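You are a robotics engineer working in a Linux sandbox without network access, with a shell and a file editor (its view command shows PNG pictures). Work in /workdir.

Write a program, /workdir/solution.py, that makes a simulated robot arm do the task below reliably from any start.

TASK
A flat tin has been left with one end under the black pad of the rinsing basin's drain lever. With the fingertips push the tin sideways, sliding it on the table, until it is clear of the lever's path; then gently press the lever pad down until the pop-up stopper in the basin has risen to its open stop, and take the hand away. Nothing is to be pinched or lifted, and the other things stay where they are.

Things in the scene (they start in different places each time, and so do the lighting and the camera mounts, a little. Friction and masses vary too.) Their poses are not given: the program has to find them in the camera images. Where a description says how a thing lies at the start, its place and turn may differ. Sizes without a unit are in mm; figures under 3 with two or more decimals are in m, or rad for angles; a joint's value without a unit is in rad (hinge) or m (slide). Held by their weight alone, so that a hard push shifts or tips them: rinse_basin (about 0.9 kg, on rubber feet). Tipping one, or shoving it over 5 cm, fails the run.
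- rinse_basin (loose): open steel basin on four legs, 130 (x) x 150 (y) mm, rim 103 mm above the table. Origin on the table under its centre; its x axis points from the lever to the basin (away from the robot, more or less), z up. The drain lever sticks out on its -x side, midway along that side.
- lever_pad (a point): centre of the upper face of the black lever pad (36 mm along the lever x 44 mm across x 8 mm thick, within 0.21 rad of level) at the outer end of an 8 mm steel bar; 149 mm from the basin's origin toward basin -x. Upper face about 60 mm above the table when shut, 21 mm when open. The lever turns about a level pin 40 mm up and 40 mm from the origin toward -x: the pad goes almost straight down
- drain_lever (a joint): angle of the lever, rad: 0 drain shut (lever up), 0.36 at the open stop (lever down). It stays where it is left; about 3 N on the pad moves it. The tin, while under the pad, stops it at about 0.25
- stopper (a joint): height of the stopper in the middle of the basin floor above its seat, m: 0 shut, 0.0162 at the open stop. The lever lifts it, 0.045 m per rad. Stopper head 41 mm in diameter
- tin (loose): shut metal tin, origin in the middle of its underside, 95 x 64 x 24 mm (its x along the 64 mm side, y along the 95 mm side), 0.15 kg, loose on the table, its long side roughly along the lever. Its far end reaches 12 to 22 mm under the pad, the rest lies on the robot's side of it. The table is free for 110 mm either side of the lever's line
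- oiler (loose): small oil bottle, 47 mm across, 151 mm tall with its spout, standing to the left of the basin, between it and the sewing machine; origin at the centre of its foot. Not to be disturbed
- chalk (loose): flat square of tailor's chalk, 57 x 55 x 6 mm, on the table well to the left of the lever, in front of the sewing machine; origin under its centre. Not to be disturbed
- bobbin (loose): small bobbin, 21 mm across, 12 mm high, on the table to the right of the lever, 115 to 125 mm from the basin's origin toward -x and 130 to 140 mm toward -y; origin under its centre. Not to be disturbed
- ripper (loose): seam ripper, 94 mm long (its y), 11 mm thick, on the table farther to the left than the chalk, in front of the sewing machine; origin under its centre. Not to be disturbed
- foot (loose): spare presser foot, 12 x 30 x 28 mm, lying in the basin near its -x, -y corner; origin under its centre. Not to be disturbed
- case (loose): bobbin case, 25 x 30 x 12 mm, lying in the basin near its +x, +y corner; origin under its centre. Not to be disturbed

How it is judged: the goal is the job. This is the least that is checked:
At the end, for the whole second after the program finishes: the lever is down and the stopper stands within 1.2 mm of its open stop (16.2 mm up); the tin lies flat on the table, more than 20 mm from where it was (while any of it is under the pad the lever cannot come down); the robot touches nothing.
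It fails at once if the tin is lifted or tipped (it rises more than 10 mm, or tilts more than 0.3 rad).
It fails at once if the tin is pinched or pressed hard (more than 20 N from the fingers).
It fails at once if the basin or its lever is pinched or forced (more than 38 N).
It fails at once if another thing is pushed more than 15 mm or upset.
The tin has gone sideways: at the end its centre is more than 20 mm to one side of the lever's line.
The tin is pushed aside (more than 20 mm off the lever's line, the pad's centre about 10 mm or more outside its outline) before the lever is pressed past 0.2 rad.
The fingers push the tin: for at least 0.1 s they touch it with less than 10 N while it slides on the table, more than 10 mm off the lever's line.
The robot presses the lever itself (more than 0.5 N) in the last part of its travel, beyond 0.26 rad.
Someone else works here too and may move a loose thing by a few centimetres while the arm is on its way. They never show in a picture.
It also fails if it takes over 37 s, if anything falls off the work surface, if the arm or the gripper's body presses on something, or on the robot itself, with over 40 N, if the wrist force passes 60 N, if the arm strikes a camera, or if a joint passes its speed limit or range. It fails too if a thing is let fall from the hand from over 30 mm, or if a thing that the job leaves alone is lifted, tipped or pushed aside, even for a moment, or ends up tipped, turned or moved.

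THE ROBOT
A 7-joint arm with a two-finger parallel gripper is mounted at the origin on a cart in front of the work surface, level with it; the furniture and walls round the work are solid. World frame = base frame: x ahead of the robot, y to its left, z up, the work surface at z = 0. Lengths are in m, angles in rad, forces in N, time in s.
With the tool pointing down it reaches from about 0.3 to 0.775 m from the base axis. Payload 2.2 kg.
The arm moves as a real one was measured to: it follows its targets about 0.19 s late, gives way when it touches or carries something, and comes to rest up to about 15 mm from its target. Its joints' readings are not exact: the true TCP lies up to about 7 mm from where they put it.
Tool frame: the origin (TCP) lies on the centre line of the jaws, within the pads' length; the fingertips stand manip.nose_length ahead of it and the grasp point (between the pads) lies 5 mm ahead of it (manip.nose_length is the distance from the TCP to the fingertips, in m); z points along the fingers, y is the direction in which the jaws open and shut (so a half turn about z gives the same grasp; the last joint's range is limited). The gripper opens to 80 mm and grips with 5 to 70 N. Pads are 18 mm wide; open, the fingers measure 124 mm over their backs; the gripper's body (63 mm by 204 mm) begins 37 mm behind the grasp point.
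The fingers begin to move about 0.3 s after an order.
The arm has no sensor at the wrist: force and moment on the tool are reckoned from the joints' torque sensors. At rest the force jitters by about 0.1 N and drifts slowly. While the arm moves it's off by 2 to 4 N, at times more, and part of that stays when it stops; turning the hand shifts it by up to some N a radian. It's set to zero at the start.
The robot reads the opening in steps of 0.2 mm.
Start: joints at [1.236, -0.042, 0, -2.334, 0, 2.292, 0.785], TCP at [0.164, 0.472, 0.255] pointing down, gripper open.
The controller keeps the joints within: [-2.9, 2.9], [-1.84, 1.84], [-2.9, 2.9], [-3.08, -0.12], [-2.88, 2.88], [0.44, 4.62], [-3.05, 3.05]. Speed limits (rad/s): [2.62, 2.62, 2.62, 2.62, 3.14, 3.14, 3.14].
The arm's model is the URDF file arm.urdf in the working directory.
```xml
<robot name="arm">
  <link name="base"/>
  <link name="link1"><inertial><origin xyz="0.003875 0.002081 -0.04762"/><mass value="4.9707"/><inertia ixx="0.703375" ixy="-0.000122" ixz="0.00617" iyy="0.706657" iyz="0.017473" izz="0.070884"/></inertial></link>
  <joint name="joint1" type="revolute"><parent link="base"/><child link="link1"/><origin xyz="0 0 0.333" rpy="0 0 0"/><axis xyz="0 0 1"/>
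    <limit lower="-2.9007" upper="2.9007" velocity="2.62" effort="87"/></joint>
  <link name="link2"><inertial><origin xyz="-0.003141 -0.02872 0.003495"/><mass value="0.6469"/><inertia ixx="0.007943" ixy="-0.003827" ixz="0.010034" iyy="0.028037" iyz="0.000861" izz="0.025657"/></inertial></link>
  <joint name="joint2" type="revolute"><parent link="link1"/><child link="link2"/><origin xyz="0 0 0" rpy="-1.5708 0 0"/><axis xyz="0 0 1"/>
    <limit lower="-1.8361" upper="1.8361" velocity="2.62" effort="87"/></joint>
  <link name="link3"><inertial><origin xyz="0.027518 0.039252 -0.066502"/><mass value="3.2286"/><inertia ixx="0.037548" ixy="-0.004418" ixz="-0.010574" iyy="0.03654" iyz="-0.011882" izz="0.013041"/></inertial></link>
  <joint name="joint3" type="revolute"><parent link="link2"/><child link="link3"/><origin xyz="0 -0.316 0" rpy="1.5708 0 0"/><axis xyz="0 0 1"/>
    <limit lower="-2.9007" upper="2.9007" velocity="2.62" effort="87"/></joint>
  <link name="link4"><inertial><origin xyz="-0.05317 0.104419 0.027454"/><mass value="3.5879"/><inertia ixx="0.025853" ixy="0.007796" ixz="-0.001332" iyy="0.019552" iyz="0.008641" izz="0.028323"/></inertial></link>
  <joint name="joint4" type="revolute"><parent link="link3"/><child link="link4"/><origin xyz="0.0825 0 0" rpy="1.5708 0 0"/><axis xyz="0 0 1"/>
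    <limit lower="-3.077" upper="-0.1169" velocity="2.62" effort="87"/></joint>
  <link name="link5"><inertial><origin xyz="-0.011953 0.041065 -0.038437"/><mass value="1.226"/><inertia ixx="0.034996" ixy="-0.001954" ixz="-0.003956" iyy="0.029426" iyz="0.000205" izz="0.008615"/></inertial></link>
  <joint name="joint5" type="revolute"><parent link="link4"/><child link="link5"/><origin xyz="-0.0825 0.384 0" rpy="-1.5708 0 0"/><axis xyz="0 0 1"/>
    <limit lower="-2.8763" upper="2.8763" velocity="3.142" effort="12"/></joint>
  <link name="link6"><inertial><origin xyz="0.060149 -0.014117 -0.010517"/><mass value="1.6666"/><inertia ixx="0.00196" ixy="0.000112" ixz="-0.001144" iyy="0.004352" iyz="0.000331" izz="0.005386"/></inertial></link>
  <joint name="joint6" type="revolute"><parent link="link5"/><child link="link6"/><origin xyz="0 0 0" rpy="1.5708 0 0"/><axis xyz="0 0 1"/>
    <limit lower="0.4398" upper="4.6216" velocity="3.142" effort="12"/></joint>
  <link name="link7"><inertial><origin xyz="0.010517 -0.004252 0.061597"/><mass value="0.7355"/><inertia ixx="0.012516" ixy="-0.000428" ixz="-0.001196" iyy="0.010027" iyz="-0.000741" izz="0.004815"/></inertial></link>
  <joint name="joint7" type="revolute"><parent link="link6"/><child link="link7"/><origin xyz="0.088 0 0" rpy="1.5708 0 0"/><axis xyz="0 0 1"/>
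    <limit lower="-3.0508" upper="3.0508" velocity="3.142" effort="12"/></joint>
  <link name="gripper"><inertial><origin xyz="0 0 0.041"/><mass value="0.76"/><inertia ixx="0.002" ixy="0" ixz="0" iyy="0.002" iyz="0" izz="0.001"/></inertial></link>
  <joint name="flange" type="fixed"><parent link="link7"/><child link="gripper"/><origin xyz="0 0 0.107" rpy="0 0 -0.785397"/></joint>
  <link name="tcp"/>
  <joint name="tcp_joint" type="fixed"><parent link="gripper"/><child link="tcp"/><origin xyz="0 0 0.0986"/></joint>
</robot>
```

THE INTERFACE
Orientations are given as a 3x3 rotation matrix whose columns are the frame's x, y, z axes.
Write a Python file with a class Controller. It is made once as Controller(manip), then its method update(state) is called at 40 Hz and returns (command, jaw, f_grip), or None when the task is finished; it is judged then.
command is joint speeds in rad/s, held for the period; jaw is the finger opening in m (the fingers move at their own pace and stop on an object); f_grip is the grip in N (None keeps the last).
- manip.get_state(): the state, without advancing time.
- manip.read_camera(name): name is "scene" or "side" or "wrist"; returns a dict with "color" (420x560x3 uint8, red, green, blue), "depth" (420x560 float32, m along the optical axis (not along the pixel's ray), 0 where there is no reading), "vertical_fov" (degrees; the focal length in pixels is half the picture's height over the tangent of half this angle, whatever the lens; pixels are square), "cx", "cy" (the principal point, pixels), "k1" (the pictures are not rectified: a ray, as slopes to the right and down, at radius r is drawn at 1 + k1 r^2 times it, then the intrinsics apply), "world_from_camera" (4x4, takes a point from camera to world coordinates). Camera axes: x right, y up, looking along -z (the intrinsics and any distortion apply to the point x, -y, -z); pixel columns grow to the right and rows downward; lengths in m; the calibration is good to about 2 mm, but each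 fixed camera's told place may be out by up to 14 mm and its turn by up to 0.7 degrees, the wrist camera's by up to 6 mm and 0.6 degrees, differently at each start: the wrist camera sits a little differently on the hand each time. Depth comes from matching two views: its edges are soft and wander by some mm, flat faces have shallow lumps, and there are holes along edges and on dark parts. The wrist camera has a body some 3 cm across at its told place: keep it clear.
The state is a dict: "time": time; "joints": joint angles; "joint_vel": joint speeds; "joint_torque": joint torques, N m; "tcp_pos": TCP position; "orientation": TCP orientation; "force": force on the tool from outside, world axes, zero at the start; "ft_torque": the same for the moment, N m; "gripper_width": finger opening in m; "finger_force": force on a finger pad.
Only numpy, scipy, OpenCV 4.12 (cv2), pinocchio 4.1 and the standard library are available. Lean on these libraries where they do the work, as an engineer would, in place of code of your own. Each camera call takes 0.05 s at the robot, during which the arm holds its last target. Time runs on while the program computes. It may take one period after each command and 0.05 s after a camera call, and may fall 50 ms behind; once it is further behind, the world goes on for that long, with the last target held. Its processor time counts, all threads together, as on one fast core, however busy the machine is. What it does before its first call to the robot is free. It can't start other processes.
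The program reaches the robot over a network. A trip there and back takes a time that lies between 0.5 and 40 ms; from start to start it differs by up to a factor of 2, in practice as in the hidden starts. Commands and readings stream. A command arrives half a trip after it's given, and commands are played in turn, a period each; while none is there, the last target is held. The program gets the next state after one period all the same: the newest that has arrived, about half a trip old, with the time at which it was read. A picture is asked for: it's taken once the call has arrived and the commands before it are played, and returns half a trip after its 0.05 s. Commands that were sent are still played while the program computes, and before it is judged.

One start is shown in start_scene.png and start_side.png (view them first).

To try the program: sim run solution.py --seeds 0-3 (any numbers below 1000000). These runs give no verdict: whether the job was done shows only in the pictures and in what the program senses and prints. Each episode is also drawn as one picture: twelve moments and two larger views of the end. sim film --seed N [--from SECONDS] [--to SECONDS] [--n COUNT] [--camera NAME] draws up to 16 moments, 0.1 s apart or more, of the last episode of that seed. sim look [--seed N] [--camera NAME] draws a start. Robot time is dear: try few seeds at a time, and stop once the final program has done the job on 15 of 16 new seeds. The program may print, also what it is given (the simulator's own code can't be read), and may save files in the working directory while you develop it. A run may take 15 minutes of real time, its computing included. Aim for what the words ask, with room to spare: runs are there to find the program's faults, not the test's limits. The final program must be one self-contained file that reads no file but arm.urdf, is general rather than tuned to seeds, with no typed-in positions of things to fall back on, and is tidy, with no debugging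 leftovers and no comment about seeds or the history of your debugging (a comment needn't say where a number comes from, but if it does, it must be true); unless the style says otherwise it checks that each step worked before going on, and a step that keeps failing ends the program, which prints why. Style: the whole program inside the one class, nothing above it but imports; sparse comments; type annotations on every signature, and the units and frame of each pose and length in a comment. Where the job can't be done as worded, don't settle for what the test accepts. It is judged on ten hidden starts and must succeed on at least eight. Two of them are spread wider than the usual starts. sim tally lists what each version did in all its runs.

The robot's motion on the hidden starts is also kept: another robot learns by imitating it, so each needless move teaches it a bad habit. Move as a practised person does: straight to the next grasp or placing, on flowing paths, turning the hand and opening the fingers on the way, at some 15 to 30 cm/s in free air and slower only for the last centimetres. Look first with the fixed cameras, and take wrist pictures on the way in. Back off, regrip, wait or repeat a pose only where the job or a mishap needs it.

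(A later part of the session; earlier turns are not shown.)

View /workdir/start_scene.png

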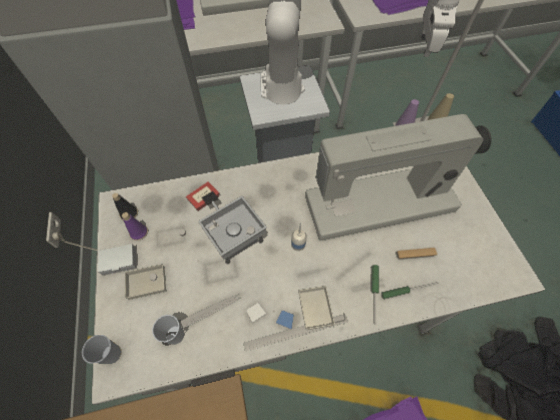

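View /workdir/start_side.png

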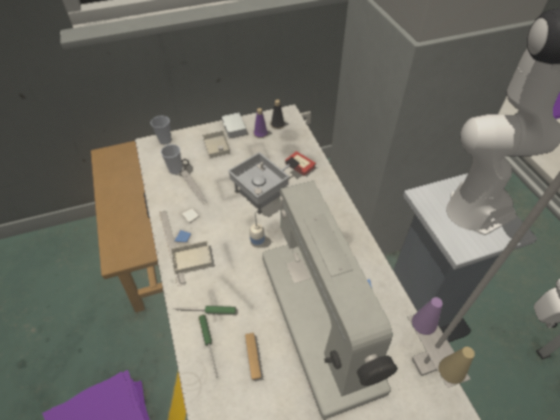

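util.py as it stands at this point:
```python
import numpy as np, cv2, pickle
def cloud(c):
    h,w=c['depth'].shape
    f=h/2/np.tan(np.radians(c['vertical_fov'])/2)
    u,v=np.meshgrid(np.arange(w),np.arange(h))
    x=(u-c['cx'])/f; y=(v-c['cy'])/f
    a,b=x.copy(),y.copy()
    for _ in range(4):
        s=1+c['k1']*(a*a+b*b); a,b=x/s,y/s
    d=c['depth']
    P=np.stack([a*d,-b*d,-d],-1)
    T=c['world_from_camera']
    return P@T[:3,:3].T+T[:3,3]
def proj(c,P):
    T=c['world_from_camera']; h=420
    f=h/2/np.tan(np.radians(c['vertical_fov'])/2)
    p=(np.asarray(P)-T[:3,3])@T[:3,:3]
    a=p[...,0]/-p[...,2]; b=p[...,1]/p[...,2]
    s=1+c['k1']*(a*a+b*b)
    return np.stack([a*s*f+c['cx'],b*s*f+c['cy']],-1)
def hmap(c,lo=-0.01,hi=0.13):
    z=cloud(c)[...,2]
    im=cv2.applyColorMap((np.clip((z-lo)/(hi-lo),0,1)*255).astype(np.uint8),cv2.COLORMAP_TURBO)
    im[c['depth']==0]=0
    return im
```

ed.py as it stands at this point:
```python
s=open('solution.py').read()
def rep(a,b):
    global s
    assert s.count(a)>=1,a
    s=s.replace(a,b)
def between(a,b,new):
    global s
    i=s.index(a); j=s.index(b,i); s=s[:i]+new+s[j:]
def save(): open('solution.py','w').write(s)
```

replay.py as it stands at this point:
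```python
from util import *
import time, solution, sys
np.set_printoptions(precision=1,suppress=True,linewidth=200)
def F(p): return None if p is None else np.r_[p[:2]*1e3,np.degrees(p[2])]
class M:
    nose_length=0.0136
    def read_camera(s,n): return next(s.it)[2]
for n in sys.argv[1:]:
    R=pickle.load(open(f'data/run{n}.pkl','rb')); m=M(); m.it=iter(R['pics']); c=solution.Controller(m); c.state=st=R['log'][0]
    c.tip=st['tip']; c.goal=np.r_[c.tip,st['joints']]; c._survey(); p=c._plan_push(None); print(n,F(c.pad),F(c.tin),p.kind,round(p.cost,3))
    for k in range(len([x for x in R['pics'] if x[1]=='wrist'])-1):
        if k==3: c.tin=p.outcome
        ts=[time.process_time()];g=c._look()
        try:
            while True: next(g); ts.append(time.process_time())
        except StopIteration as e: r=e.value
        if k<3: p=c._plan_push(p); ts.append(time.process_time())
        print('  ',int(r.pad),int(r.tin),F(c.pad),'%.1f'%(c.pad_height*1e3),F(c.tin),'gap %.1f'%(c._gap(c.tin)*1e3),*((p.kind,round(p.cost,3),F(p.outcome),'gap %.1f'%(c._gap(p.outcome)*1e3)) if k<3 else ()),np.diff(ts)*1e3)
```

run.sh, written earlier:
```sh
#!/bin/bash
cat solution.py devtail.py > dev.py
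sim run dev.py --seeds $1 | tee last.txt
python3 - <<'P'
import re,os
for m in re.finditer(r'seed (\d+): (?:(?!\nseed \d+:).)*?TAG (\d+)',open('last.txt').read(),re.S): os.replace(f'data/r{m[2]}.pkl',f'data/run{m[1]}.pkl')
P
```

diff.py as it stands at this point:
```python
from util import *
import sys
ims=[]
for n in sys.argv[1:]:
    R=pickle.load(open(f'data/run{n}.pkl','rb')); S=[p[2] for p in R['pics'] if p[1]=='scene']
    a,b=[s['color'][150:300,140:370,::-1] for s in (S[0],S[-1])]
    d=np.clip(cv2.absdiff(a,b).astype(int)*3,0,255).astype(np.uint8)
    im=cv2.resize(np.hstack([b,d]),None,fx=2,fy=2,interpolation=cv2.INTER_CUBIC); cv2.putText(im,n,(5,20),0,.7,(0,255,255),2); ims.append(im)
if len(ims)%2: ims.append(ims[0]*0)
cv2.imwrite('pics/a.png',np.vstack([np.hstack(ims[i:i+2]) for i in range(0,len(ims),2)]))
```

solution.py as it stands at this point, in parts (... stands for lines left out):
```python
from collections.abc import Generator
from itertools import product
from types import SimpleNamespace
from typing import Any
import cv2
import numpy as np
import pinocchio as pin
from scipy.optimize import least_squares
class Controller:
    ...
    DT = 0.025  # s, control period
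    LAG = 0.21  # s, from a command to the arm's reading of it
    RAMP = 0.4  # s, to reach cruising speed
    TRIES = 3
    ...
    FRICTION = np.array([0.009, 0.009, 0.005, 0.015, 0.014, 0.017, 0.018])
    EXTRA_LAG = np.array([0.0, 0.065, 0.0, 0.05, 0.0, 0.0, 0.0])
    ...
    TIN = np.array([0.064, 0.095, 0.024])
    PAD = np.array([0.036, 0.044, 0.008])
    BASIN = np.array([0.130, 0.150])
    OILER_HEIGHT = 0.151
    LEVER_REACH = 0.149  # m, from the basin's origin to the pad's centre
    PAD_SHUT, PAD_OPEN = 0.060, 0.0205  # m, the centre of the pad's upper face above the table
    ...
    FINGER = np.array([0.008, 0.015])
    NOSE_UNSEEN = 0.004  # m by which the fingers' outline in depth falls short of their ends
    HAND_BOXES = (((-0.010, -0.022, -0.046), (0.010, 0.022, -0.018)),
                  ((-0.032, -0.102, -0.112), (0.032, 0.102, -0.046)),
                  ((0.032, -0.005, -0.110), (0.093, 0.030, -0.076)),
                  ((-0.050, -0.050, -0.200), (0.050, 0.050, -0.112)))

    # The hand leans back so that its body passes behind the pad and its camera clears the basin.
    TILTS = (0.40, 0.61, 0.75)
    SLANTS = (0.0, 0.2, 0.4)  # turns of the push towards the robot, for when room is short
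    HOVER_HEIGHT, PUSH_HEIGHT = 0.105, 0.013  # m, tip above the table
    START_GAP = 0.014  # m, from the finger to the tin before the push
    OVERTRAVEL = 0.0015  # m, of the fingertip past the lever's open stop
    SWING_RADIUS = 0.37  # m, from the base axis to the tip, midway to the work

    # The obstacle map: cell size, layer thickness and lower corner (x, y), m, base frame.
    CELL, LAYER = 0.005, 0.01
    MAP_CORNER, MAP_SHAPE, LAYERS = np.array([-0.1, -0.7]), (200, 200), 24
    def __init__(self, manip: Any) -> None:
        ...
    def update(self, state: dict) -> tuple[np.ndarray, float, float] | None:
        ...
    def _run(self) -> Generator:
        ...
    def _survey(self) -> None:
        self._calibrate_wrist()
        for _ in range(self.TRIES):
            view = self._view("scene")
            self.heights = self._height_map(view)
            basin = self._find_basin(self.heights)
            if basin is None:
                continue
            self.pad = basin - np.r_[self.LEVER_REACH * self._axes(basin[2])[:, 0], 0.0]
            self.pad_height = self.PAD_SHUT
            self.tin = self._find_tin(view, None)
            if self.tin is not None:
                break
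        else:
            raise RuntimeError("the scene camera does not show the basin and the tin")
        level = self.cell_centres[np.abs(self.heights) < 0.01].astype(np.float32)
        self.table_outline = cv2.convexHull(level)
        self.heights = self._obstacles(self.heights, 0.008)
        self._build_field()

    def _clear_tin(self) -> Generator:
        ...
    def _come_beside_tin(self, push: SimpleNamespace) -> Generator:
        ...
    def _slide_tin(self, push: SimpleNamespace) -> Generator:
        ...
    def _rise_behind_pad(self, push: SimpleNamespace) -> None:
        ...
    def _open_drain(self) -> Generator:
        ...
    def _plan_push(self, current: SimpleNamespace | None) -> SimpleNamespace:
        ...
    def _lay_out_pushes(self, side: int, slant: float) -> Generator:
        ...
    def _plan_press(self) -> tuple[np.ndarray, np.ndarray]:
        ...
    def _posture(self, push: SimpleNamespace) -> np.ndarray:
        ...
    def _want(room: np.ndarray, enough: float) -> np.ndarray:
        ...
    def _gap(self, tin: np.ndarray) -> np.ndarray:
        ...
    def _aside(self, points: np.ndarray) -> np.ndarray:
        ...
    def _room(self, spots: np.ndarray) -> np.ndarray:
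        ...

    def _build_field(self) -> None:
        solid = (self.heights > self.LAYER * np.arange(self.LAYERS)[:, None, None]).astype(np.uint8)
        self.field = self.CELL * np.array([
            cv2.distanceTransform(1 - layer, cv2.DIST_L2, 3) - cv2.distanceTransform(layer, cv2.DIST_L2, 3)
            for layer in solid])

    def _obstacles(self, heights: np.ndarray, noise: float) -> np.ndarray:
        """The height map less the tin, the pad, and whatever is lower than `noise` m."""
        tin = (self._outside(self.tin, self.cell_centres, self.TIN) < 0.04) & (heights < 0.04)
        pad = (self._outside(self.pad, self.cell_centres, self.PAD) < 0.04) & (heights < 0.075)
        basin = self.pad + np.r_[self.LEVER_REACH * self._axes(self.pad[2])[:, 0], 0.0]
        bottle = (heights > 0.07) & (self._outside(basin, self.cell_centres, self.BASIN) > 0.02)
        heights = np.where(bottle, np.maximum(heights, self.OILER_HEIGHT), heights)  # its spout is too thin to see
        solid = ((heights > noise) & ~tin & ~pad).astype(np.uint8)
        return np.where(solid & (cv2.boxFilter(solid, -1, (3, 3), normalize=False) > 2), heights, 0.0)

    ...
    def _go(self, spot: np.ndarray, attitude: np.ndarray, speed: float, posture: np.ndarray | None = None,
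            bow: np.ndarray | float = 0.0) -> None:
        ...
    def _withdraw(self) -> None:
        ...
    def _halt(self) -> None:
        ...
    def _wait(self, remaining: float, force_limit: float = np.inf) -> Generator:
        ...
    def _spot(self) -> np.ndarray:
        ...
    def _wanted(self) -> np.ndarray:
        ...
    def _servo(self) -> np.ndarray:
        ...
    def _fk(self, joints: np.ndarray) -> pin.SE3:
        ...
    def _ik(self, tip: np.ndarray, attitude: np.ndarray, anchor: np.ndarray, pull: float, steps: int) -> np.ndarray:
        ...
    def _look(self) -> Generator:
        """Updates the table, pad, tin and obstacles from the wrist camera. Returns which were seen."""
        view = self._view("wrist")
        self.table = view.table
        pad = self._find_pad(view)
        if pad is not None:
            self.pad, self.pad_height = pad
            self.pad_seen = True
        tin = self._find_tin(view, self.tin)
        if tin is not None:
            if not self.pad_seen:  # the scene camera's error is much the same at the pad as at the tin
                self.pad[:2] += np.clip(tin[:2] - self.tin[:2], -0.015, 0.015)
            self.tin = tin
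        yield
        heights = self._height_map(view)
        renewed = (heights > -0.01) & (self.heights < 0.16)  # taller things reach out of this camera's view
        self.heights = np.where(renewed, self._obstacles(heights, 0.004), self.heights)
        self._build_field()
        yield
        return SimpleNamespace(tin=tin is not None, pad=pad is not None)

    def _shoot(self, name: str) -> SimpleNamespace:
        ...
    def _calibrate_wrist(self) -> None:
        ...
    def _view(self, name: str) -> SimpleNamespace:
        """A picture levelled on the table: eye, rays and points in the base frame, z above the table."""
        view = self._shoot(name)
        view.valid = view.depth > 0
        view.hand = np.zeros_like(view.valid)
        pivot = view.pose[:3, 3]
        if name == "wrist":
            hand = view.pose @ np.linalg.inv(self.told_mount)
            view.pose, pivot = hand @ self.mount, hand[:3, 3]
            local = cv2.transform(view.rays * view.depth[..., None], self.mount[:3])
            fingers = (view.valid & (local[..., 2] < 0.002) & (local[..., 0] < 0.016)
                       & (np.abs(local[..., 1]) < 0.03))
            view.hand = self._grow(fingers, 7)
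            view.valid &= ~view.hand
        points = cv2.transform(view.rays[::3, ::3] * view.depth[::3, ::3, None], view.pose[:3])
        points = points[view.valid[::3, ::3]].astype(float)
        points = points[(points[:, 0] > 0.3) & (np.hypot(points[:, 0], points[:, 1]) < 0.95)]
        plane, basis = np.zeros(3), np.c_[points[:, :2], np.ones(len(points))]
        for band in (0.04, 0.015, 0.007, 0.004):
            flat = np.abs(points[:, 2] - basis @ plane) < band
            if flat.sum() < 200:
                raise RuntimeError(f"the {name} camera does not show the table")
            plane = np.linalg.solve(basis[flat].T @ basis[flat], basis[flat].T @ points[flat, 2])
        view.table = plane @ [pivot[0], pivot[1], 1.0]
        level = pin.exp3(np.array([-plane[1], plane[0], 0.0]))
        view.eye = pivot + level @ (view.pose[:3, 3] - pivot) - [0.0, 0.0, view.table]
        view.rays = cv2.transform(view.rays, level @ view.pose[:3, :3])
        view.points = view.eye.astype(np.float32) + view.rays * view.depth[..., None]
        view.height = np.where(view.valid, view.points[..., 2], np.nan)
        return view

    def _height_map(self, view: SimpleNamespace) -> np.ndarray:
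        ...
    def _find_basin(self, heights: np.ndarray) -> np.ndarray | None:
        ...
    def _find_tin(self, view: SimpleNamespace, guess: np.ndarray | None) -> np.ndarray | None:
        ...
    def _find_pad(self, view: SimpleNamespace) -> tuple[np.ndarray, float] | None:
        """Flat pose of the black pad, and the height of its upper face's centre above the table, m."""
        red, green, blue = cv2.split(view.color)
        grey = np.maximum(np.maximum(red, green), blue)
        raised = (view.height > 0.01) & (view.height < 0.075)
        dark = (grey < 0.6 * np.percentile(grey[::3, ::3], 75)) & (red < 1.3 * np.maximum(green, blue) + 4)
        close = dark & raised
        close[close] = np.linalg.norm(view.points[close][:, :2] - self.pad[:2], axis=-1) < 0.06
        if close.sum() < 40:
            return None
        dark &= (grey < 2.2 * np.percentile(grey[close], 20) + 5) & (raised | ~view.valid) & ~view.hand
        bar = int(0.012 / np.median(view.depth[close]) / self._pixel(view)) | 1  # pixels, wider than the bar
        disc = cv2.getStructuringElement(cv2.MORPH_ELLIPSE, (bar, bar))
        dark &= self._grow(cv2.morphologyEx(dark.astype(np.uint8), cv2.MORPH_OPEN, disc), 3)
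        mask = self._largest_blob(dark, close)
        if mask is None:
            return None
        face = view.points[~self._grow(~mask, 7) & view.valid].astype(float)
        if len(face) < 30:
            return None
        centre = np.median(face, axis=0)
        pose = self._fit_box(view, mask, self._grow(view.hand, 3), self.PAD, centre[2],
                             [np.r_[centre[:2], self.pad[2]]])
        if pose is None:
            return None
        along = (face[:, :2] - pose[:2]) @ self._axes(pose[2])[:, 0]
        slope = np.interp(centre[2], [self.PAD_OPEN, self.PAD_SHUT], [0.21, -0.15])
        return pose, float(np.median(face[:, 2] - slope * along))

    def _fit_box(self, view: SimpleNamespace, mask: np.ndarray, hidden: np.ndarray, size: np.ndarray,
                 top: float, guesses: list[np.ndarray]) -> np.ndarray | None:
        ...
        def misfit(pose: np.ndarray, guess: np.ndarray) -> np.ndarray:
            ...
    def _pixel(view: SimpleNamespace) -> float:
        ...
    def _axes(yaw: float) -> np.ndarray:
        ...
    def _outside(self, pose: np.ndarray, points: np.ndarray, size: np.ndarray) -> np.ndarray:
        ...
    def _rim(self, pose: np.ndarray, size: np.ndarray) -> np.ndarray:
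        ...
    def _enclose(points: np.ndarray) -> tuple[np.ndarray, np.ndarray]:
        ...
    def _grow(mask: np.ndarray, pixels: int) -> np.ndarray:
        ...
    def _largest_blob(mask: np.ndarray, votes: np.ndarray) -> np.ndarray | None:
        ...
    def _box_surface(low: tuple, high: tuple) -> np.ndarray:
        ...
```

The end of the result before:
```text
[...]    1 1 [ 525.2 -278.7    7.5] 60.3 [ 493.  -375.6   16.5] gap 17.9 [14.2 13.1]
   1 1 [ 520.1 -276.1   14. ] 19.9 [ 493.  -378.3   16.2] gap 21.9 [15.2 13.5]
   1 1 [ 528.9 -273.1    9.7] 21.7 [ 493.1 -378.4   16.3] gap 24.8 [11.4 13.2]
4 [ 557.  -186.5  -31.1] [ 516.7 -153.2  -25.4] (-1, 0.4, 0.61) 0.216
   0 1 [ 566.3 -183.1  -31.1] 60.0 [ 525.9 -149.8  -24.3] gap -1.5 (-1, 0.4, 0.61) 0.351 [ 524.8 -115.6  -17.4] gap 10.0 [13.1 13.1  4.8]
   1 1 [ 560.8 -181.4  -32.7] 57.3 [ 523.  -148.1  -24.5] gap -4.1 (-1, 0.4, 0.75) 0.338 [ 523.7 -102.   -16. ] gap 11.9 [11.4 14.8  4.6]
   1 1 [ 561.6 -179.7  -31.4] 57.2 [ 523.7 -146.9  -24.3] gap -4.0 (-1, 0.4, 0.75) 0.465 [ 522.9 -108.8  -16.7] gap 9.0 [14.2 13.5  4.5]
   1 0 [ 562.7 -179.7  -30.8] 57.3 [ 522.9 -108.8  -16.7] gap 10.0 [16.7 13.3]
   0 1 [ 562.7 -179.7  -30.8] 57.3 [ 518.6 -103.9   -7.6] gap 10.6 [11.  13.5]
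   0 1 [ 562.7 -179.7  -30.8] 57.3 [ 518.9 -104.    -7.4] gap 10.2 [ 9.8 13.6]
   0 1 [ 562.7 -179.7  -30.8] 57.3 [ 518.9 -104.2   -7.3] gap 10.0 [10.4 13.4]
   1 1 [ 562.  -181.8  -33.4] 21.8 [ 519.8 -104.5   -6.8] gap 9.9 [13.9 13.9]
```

```bash
cd /workdir; sed -i 's/SLANTS = (0.0, 0.2, 0.4)/SLANTS = (0.0, 0.2, 0.4, 0.6)/' solution.py; cat > dbg.py <<'E'
from util import *
import solution
np.set_printoptions(precision=1,suppress=True,linewidth=200)
def F(p): return np.r_[p[:2]*1e3,np.degrees(p[2])]
class M:
    nose_length=0.0136
    def read_camera(s,n): return next(s.it)[2]
ims=[]
class C(solution.Controller):
    def _fit_box(s,v,mask,hid,size,top,g):
        r=super()._fit_box(v,mask,hid,size,top,g)
        if size is s.PAD:
            im=v.color[...,::-1].astype(np.uint8).copy(); im[mask,1]=150; im[hid,2]=150; ims.append(im)
        return r
for n in '0134':
    R=pickle.load(open(f'data/run{n}.pkl','rb')); m=M(); m.it=iter(R['pics']); c=C(m); c.state=st=R['log'][0]
    c.tip=st['tip']; c.goal=np.r_[c.tip,st['joints']]; c._survey()
    for k in range(len([x for x in R['pics'] if x[1]=='wrist'])-1):
        list(c._look())
        if n=='4' and k==2:
            for sl in c.SLANTS:
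              for p in c._lay_out_pushes(-1,sl):
                hand=(np.linspace(p.start,p.end,3)[:,None]+c.hand_points@p.attitude.T).reshape(-1,3)
                b=np.maximum(c._outside(c.pad,hand[:,:2],c.PAD),0); pr=np.hypot(b,np.maximum(hand[:,2]-c.pad_height-.004,0)).min()
                print(p.kind,'%.2f'%p.cost,F(p.outcome),np.array([c._room(hand),pr,c._gap(p.outcome),c._aside(p.outcome),c._room(np.c_[c._rim(p.outcome,c.TIN),np.zeros(64)]),np.linalg.norm(p.end-p.start)])*1e3)
while len(ims)%6: ims.append(ims[0]*0)
cv2.imwrite('pics/a.png',np.vstack([np.hstack(ims[i:i+6]) for i in range(0,len(ims),6)]))
E
python3 dbg.py
```

View /workdir/pics/a.png

```text
(-1, 0.0, 0.4) 0.59 [ 539.4 -112.2  -24.3] [-4.8 11.  -1.5 46.1 14.3 52. ]
(-1, 0.0, 0.61) 0.60 [ 539.4 -112.2  -24.3] [-4.8 19.7 -1.5 46.1 14.3 52. ]
(-1, 0.0, 0.75) 0.60 [ 539.4 -112.2  -24.3] [-4.8 22.  -1.5 46.1 14.3 52. ]
(-1, 0.2, 0.4) 0.55 [ 536.2 -106.8  -22. ] [-4.8  9.9  2.3 49.1  9.5 56. ]
(-1, 0.2, 0.61) 0.55 [ 536.2 -106.8  -22. ] [-4.8 17.7  2.3 49.1  9.5 56. ]
(-1, 0.2, 0.75) 0.56 [ 536.2 -106.8  -22. ] [-4.8 20.4  2.3 49.1  9.5 56. ]
(-1, 0.4, 0.4) 0.46 [ 522.9 -108.8  -16.7] [-4.8  7.7  9.  40.5 14.3 52. ]
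(-1, 0.4, 0.61) 0.46 [ 522.9 -108.8  -16.7] [-4.8 12.7  9.  40.5 14.3 52. ]
(-1, 0.4, 0.75) 0.46 [ 522.9 -108.8  -16.7] [-4.8 14.3  9.  40.5 14.3 52. ]
(-1, 0.6, 0.4) 0.29 [ 507.  -103.7   -8.6] [14.3  5.7 20.3 36.5 14.3 60. ]
(-1, 0.6, 0.61) 0.35 [ 507.  -103.7   -8.6] [ 4.8  7.8 20.3 36.5 14.3 60. ]
(-1, 0.6, 0.75) 0.46 [ 507.  -103.7   -8.6] [-4.8  8.8 20.3 36.5 14.3 60. ]
```

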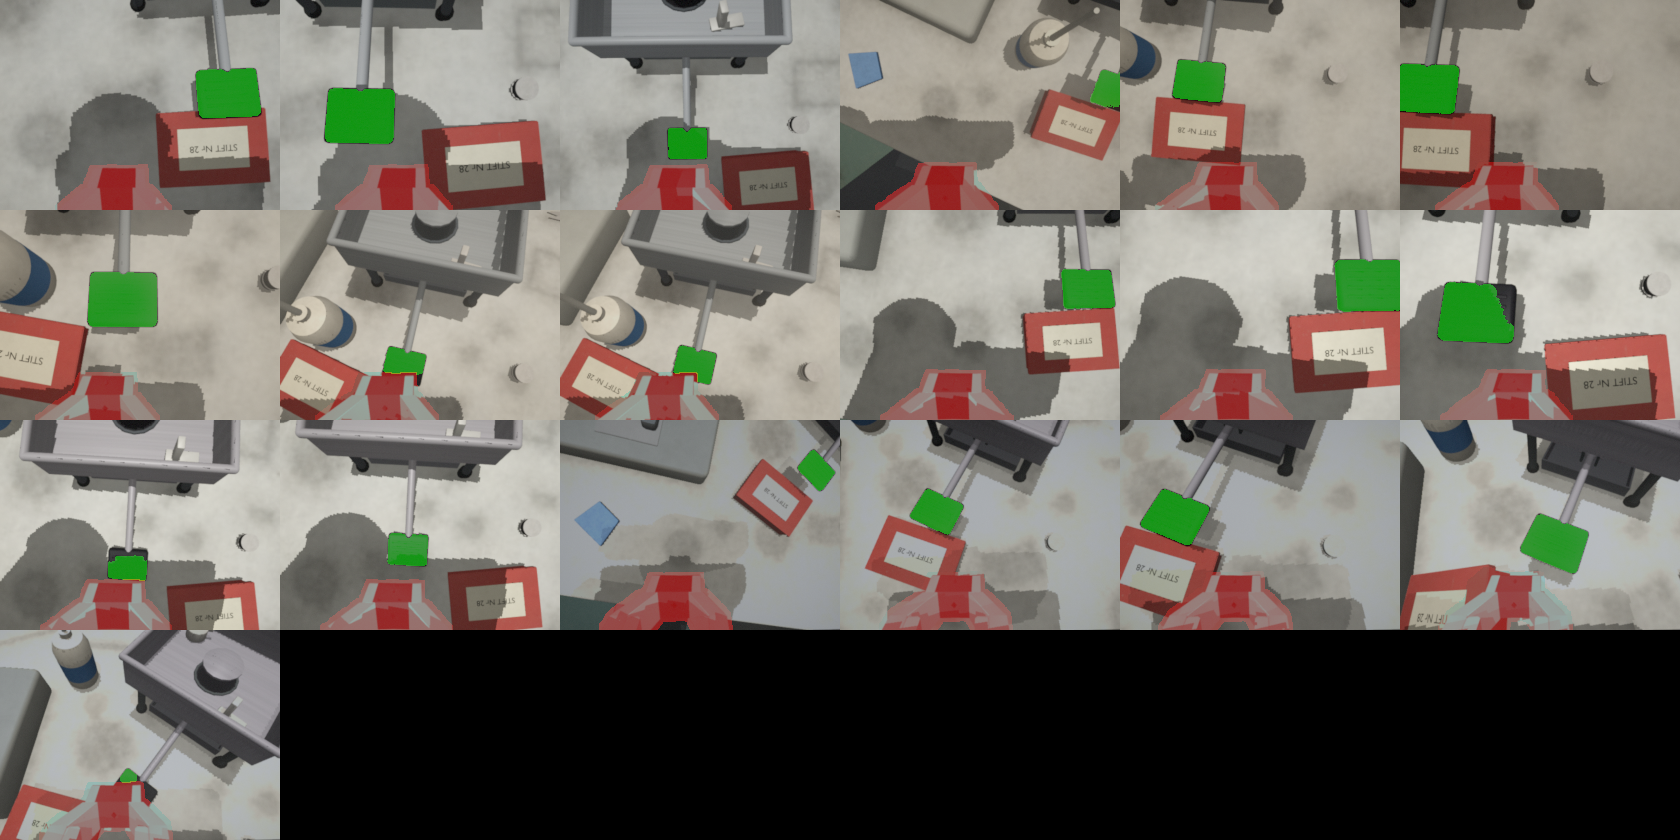

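```bash
cd /workdir; python3 - <<'E'
from ed import *
between("        dark = (grey < 0.6","        close = dark & raised",'''        bright = np.percentile(grey[::3, ::3], 75)
        dark = (grey < 0.6 * bright) & (red < 1.3 * np.maximum(green, blue) + 4)
''')
rep("        dark &= (grey < 2.2 * np.percentile(grey[close], 20) + 5) & (raised | ~view.valid) & ~view.hand\n","        dark &= grey < max(0.4 * bright, 2.2 * np.percentile(grey[close], 20))\n        dark &= (raised | ~view.valid) & ~view.hand\n")
save()
E
cat > maps.py <<'E'
from util import *
import solution,sys
class M:
    nose_length=0.0136
    def read_camera(s,n): return next(s.it)[2]
rows=[]
for n in sys.argv[1:]:
    R=pickle.load(open(f'data/run{n}.pkl','rb')); m=M(); m.it=iter(R['pics']); c=solution.Controller(m); c.state=st=R['log'][0]
    c.tip=st['tip']; c.goal=np.r_[c.tip,st['joints']]; c._survey(); ims=[]
    for k in range(5):
        if k: list(c._look())
        im=cv2.applyColorMap((np.clip(c.heights/.16,0,1)**.6*255).astype(np.uint8),cv2.COLORMAP_TURBO); im=cv2.resize(im,None,fx=4,fy=4,interpolation=0)
        for P,col in((c._rim(c.tin,c.TIN),(0,0,255)),(c._rim(c.pad,c.PAD),(255,255,255))):
            for x in P: cv2.circle(im,tuple(((x[:2]-c.MAP_CORNER)/c.CELL*4).astype(int)[::-1].tolist()),1,col,-1)
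        ims.append(im[340:680,160:560][::-1,::-1])
    rows.append(np.hstack(ims))
cv2.imwrite('pics/a.png',np.vstack(rows))
E
python3 maps.py 0 1 2 4
```

View /workdir/pics/a.png

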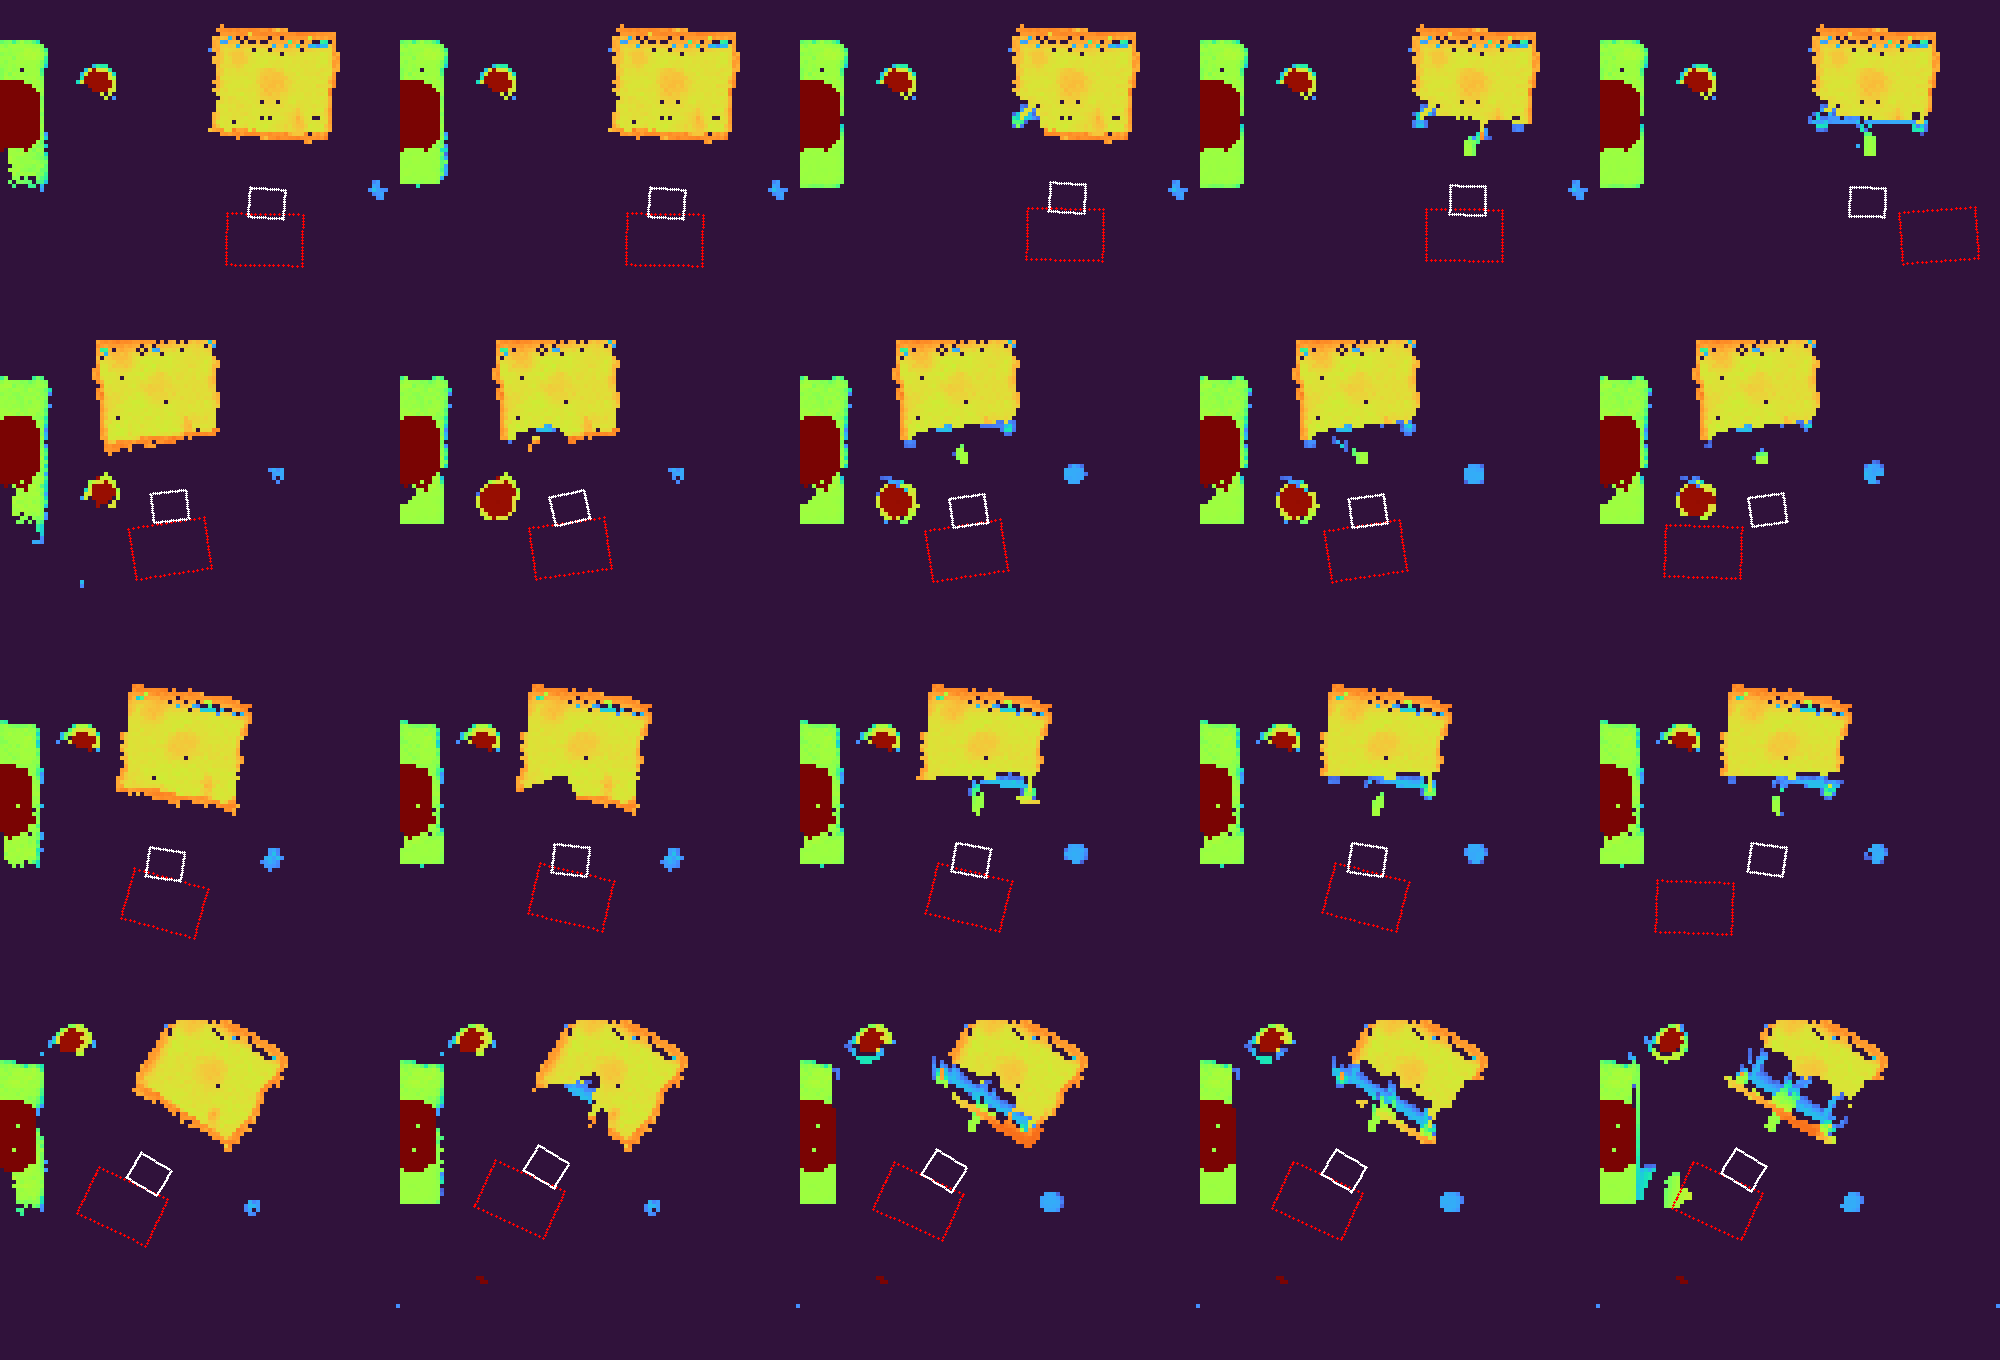

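```bash
cd /workdir; python3 - <<'E'
from ed import *
between("            fingers = (view.valid","            view.valid &= ~view.hand",'''            fingers = (local[..., 2] < 0.002) & (local[..., 0] < 0.02) & (np.abs(local[..., 1]) < 0.04)
            view.hand = self._grow(view.valid & (fingers | (local[..., 2] < -0.025) & (local[..., 0] < 0.04)), 7)
''')
between("        renewed = ","        self._build_field()\n        yield",'''        fresh = self._obstacles(heights, 0.004, 0.04 if tin is None else 0.012)
        renewed = (heights > -0.01) & (self.heights < 0.07)  # taller things overhang or reach out of view
        self.heights = np.where(renewed, fresh, np.maximum(self.heights, fresh))
''')
rep("self._obstacles(self.heights, 0.008)","self._obstacles(self.heights, 0.008, 0.025)")
rep("noise: float) -> np.ndarray:","noise: float, margin: float) -> np.ndarray:")
rep("The height map less the tin, the pad, and whatever is lower than `noise` m.","The height map less the pad, the tin and `margin` m round it, and whatever is below `noise` m.")
rep("self.TIN) < 0.04) & (heights < 0.04)","self.TIN) < margin) & (heights < 0.04)")
save()
E
python3 replay.py 3 4; ./run.sh 4; ./run.sh 11-12; ./run.sh 22
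```

```text
3 [ 525.4 -264.4    7.3] [ 475.6 -277.2   11.6] (1, 0.0, 0.4) 0.058
   0 0 [ 525.4 -264.4    7.3] 60.0 [ 475.6 -277.2   11.6] gap -0.2 (1, 0.0, 0.4) 0.058 [ 482.5 -358.8    7.3] gap 18.6 [ 8.2 18.8 11.1]
   1 1 [ 526.4 -273.6   13. ] 60.3 [ 479.4 -285.3   13.4] gap -1.7 (1, 0.0, 0.4) 0.059 [ 498.4 -369.1   13. ] gap 17.3 [13.2 15.7  7.5]
   1 1 [ 526.6 -277.1   12.4] 60.4 [ 479.4 -287.    13.1] gap -2.0 (1, 0.0, 0.4) 0.059 [ 498.  -375.    12.4] gap 20.0 [15.9 19.8 11.2]
   1 1 [ 524.7 -277.6    9. ] 60.4 [ 493.  -375.6   16.5] gap 18.5 [20.6 14.6]
   1 1 [ 528.3 -274.1    7.2] 21.7 [ 493.  -378.3   16.2] gap 25.1 [15.7 14.5]
   1 1 [ 529.1 -273.4   10.3] 21.7 [ 493.1 -378.4   16.4] gap 24.2 [12.4 14.3]
4 [ 557.  -186.5  -31.1] [ 516.7 -153.2  -25.4] (-1, 0.4, 0.61) 0.218
   0 1 [ 566.3 -183.1  -31.1] 60.0 [ 525.9 -149.8  -24.3] gap -1.5 (-1, 0.4, 0.61) 0.223 [ 524.8 -115.6  -17.4] gap 10.0 [14.8 14.5  6.9]
   1 1 [ 561.1 -180.5  -31.6] 57.3 [ 523.  -148.1  -24.5] gap -4.0 (-1, 0.4, 0.61) 0.205 [ 522.1 -102.   -15.4] gap 12.3 [13.7 16.5  6.7]
   1 1 [ 561.4 -180.1  -30.4] 57.2 [ 523.7 -146.9  -24.3] gap -3.7 (-1, 0.4, 0.61) 0.196 [ 521.3 -100.9  -14.6] gap 12.9 [19.2 17.9  7. ]
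   1 1 [ 562.7 -179.6  -31.2] 57.3 [ 525.5 -101.    -3.8] gap 4.3 [25.4 18.5]
   0 1 [ 562.7 -179.6  -31.2] 57.3 [ 518.6 -103.9   -7.6] gap 10.5 [12.9 15. ]
   0 1 [ 562.7 -179.6  -31.2] 57.3 [ 518.9 -104.    -7.4] gap 10.1 [11.  14.8]
   0 1 [ 562.7 -179.6  -31.2] 57.3 [ 518.9 -104.2   -7.3] gap 10.0 [11.5 14.2]
   1 1 [ 562.  -181.8  -33.4] 21.8 [ 519.8 -104.5   -6.8] gap 9.9 [15.1 14.5]
seed 4: ran (15.29 s)
  peaks (forces smoothed over 0.04 s; joint_speed as a share of its limit): {'wrist_N': 6.92, 'joint_speed': 0.5}
  printed:
    Done: the tin is aside and the lever is down.
    TAG 16324891 cal [ 1.4 -0.4  4.9]
    0.00 scene pad [ 557.  -186.5  -31.1] tin [ 516.7 -153.2  -25.4]
    0.00 plan (-1, 0.4, 0.61) cost 0.218 [ 508.5 -231.6   13. ] [ 515.8 -180.1   13. ] exp [ 515.  -115.1  -17.2]
    2.77 look 1 1 at [439.6 -71.4 144.2] table 1.1 pad [ 562.3 -178.8  -29.3] h 57.2 tin [ 525.7 -149.6  -24.1] gap -5.8 aside 7.6
    2.77 plan (-1, 0.6, 0.61) cost 0.201 [ 533.  -232.6   13. ] [ 528.  -176.9   13. ] exp [ 507.8 -110.9   -8.7]
    3.61 look 1 1 at [ 514.1 -237.9   96.4] table 1.3 pad [ 560.9 -182.3  -31.6] h 57.2 tin [ 522.4 -149.4  -24.5] gap -3.4 aside 7.8
    3.61 plan (-1, 0.4, 0.4) cost 0.182 [ 512.6 -227.2   13. ] [ 521.  -171.9   13. ] exp [ 521.6 -107.4  -16.2]
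    4.03 look 1 1 at [ 525.7 -238.4   75.5] table 1.4 pad [ 561.4 -182.1  -30.5] h 57.1 tin [ 521.6 -149.4  -26.3] gap -1.1 aside 8.0
    4.38 slide (-1, 0.4, 0.4) cost 0.315 from [ 521.6 -149.4  -26.3] exp [ 519.4 -119.2  -19.3] gap 9.5
    5.96 look 1 1 at [ 509.8 -190.7   73.8] table 2.3 pad [ 562.1 -183.7  -32.4] h 57.2 tin [ 533.8 -117.9  -21.8] gap 1.0 aside 40.4
    6.03 plan (-1, 0.6, 0.75) cost 0.695 [ 539.  -198.7   13. ] [ 537.5 -154.7   13. ] exp [524.7 -88.9 -12.9]
    6.78 look 1 1 at [ 504.5 -186.9   89.1] table 2.0 pad [ 561.9 -182.5  -33.2] h 57.3 tin [ 533.4 -118.6  -22.5] gap 0.6 aside 37.9
    7.46 look 1 1 at [ 527.3 -203.6  102.8] table 1.4 pad [ 560.1 -180.9  -31.4] h 57.3 tin [ 531.2 -118.4  -22.3] gap 0.2 aside 38.2
    7.88 look 1 1 at [ 533.1 -194.4   64.6] table 1.5 pad [ 560.  -180.2  -30.2] h 57.3 tin [ 531.1 -118.2  -22. ] gap -0.3 aside 39.0
    8.23 slide (-1, 0.6, 0.75) cost 0.629 from [ 531.1 -118.2  -22. ] exp [520.  -89.7 -12.2] gap 17.0
    8.63 HALT [-1.9  1.2  2.4]
    10.38 look 1 1 at [ 481.  -186.    73.5] table 1.4 pad [ 564.1 -195.3  -25.6] h 21.7 tin [ 531.9 -114.6  -21.7] gap 10.8 aside 58.9
    12.58 withdraw from [ 571.  -196.5   27.7] F [1.4 4.3 0.8] trim [-1.   1.  -1.1]
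    13.67 look 1 1 at [ 500.6 -196.9  100.3] table 1.0 pad [ 563.4 -196.3  -25.1] h 21.7 tin [ 530.7 -116.4  -21.8] gap 10.9 aside 58.5
seed 4 drawn, picture: /workdir/pics/film_14_4.png
1 run
seed 11: ran (16.12 s)
  peaks (forces smoothed over 0.04 s; joint_speed as a share of its limit): {'wrist_N': 8.78, 'joint_speed': 0.43}
  printed:
    Done: the tin is aside and the lever is down.
    TAG 16347273 cal [-4.4  0.8  1.7]
    0.00 scene pad [ 450.  -350.   -39.7] tin [ 411.1 -329.4  -31.5]
    0.00 plan (-1, 0.0, 0.61) cost 0.073 [ 377.5 -398.6   13. ] [ 434.  -306.5   13. ] exp [ 460.3 -249.3  -31.5]
    3.21 look 0 1 at [ 391.6 -228.1  144.4] table 0.5 pad [ 452.2 -346.   -39.7] h 60.0 tin [ 413.4 -325.4  -34. ] gap -7.4 aside -9.0
    3.88 look 1 1 at [ 365.8 -379.7  105.8] table 1.0 pad [ 456.1 -340.9  -41.8] h 60.2 tin [ 413.8 -322.1  -34.1] gap -6.2 aside -14.2
    3.88 plan (1, 0.0, 0.4) cost 0.100 [ 468.1 -267.5   13. ] [ 412.1 -330.1   13. ] exp [ 363.1 -370.3  -40.9]
    3.88 HALT [-2.7  2.8 -0.2]
    4.46 look 1 1 at [ 383.4 -389.6   99.1] table 1.2 pad [ 454.3 -342.3  -43.1] h 60.0 tin [ 414.6 -318.8  -33. ] gap -6.1 aside -9.9
    4.51 plan (-1, 0.4, 0.61) cost 0.091 [ 391.7 -393.1   13. ] [ 423.5 -306.8   13. ] exp [ 431.3 -243.   -20.5]
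    6.27 look 1 1 at [ 379.1 -382.7   99.6] table 2.0 pad [ 453.6 -345.6  -42.3] h 60.2 tin [ 413.6 -322.1  -34. ] gap -5.3 aside -9.6
    6.27 plan (-1, 0.0, 0.4) cost 0.026 [ 375.8 -388.9   13. ] [ 436.3 -299.4   13. ] exp [ 466.2 -244.2  -34. ]
    8.27 look 1 1 at [ 364.5 -378.9  100.4] table 1.5 pad [ 453.9 -344.2  -43. ] h 60.2 tin [ 414.1 -321.5  -34.2] gap -6.0 aside -10.5
    8.27 plan (-1, 0.4, 0.61) cost 0.092 [ 390.9 -396.    13. ] [ 422.5 -309.6   13. ] exp [ 429.5 -245.5  -20.4]
    8.69 look 1 1 at [ 377.5 -384.2   71.5] table 1.4 pad [ 455.8 -341.7  -41.4] h 60.1 tin [ 416.  -318.6  -34.3] gap -5.3 aside -8.9
    9.04 slide (-1, 0.4, 0.61) cost 0.092 from [ 416.  -318.6  -34.3] exp [ 427.9 -242.1  -18.9] gap 21.1
    11.22 look 1 1 at [ 417.7 -316.2   75.9] table 1.4 pad [ 454.9 -340.9  -42. ] h 60.4 tin [ 424.7 -256.7  -24.8] gap 16.2 aside 42.4
    12.52   step 2.3 N at z 65.4..64.6
    12.54   step 1.8 N at z 64.6..63.7
    13.42   step 3.3 N at z 26.4..26.0
    13.44 withdraw from [ 461.  -343.8   26. ] F [-7.2  4.9  5.2] trim [ 2.7  0.1 -4.2]
    13.44   step 1.9 N at z 26.0..25.8
    14.50 look 1 1 at [ 411.1 -326.4  100.1] table 0.9 pad [ 455.  -341.5  -42. ] h 21.6 tin [ 432.7 -234.9  -24.4] gap 25.1 aside 64.4
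seed 12: ran (11.34 s, 0.05 s of it while the program computed)
  peaks (forces smoothed over 0.04 s; joint_speed as a share of its limit): {'wrist_N': 6.03, 'joint_speed': 0.35}
  printed:
    Done: the tin is aside and the lever is down.
    TAG 16341375 cal [ 3.3 -0.5 -3.8]
    0.00 scene pad [ 498.4 -229.4  -29.8] tin [ 454.3 -200.5  -21.9]
    0.00 plan (-1, 0.0, 0.4) cost 0.060 [ 431.4 -273.7   13. ] [ 467.2 -184.7   13. ] exp [ 484.8 -124.4  -21.9]
    2.88 look 1 1 at [ 408.7 -104.5  145.4] table 2.9 pad [ 502.7 -229.6  -23.9] h 58.6 tin [ 460.5 -204.5  -22.9] gap -1.7 aside 5.9
    3.56 look 1 1 at [ 423.1 -269.7  107.1] table 2.7 pad [ 501.7 -230.1  -30. ] h 58.5 tin [ 460.  -201.7  -23.1] gap -2.4 aside 3.7
    3.98 look 1 1 at [ 429.7 -268.1   65.4] table 2.7 pad [ 502.3 -229.8  -28.9] h 58.4 tin [ 461.3 -198.9  -23.2] gap -2.0 aside 7.2
    4.33 slide (-1, 0.0, 0.4) cost 0.022 from [ 461.3 -198.9  -23.2] exp [ 492.  -127.2  -23.2] gap 17.5
    6.51 look 1 1 at [ 466.6 -195.2   70.9] table 3.0 pad [ 503.3 -230.2  -29.2] h 58.5 tin [ 497.  -125.   -26.3] gap 20.2 aside 88.7
    7.83   step 2.9 N at z 61.8..60.8
    7.86   step 2.2 N at z 60.8..60.0
    7.88   step 1.7 N at z 60.0..59.1
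    8.71 withdraw from [ 509.6 -235.3   24. ] F [-2.5  1.7  2.8] trim [ 1.9  2.  -4.3]
    8.76   step 2.4 N at z 23.2..23.0
    9.72 look 1 1 at [ 480.1 -217.6  100.9] table 3.2 pad [ 505.1 -232.9  -28. ] h 21.6 tin [ 495.  -124.3  -26.7] gap 22.1 aside 91.1
seed 11 drawn, picture: /workdir/pics/film_16_11.png
seed 12 drawn, picture: /workdir/pics/film_16_12.png
2 run
seed 22: ran (11.59 s)
  peaks (forces smoothed over 0.04 s; joint_speed as a share of its limit): {'wrist_N': 6.06, 'joint_speed': 0.26}
  printed:
    Done: the tin is aside and the lever is down.
    TAG 16364021 cal [-1.8  0.1  1.6]
    0.00 scene pad [ 551.4 -332.4   33.5] tin [ 511.2 -351.7   27.4]
    0.00 plan (1, 0.0, 0.61) cost 0.069 [ 482.7 -280.3   13. ] [ 532.3 -376.2   13. ] exp [ 554.4 -435.2   27.4]
    2.93 look 0 0 at [ 433.1 -131.5  146.9] table 0.1 pad [ 551.4 -332.4   33.5] h 60.0 tin [ 511.2 -351.7   27.4] gap -6.9 aside 6.1
    3.61 look 1 1 at [ 464.7 -274.1  104.8] table 0.6 pad [ 561.9 -344.4   36.9] h 58.0 tin [ 523.  -365.2   27.7] gap -7.9 aside 6.8
    4.03 look 1 1 at [ 483.2 -286.    64.5] table 0.9 pad [ 561.4 -344.9   37.3] h 58.0 tin [ 522.4 -364.9   28.1] gap -7.7 aside 7.7
    4.38 slide (1, 0.0, 0.61) cost 0.030 from [ 522.4 -364.9   28.1] exp [ 566.6 -447.9   28.1] gap 18.8
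    6.76 look 1 1 at [ 541.7 -388.2   69.7] table 1.3 pad [ 559.3 -345.3   35.2] h 58.1 tin [ 570.2 -446.7   35.6] gap 19.4 aside -89.1
    7.98   step 2.3 N at z 64.5..63.1
    8.88   step 2.5 N at z 26.1..25.6
    8.91 withdraw from [ 567.1 -342.4   25.6] F [-3.7 -1.1  6. ] trim [ 2.8  3.  -3.9]
    9.97 look 1 1 at [ 517.5 -367.7  102.1] table 1.0 pad [ 561.4 -344.4   37. ] h 21.6 tin [ 570.8 -447.    35.5] gap 18.7 aside -87.7
seed 22 drawn, picture: /workdir/pics/film_17_22.png
1 run
```

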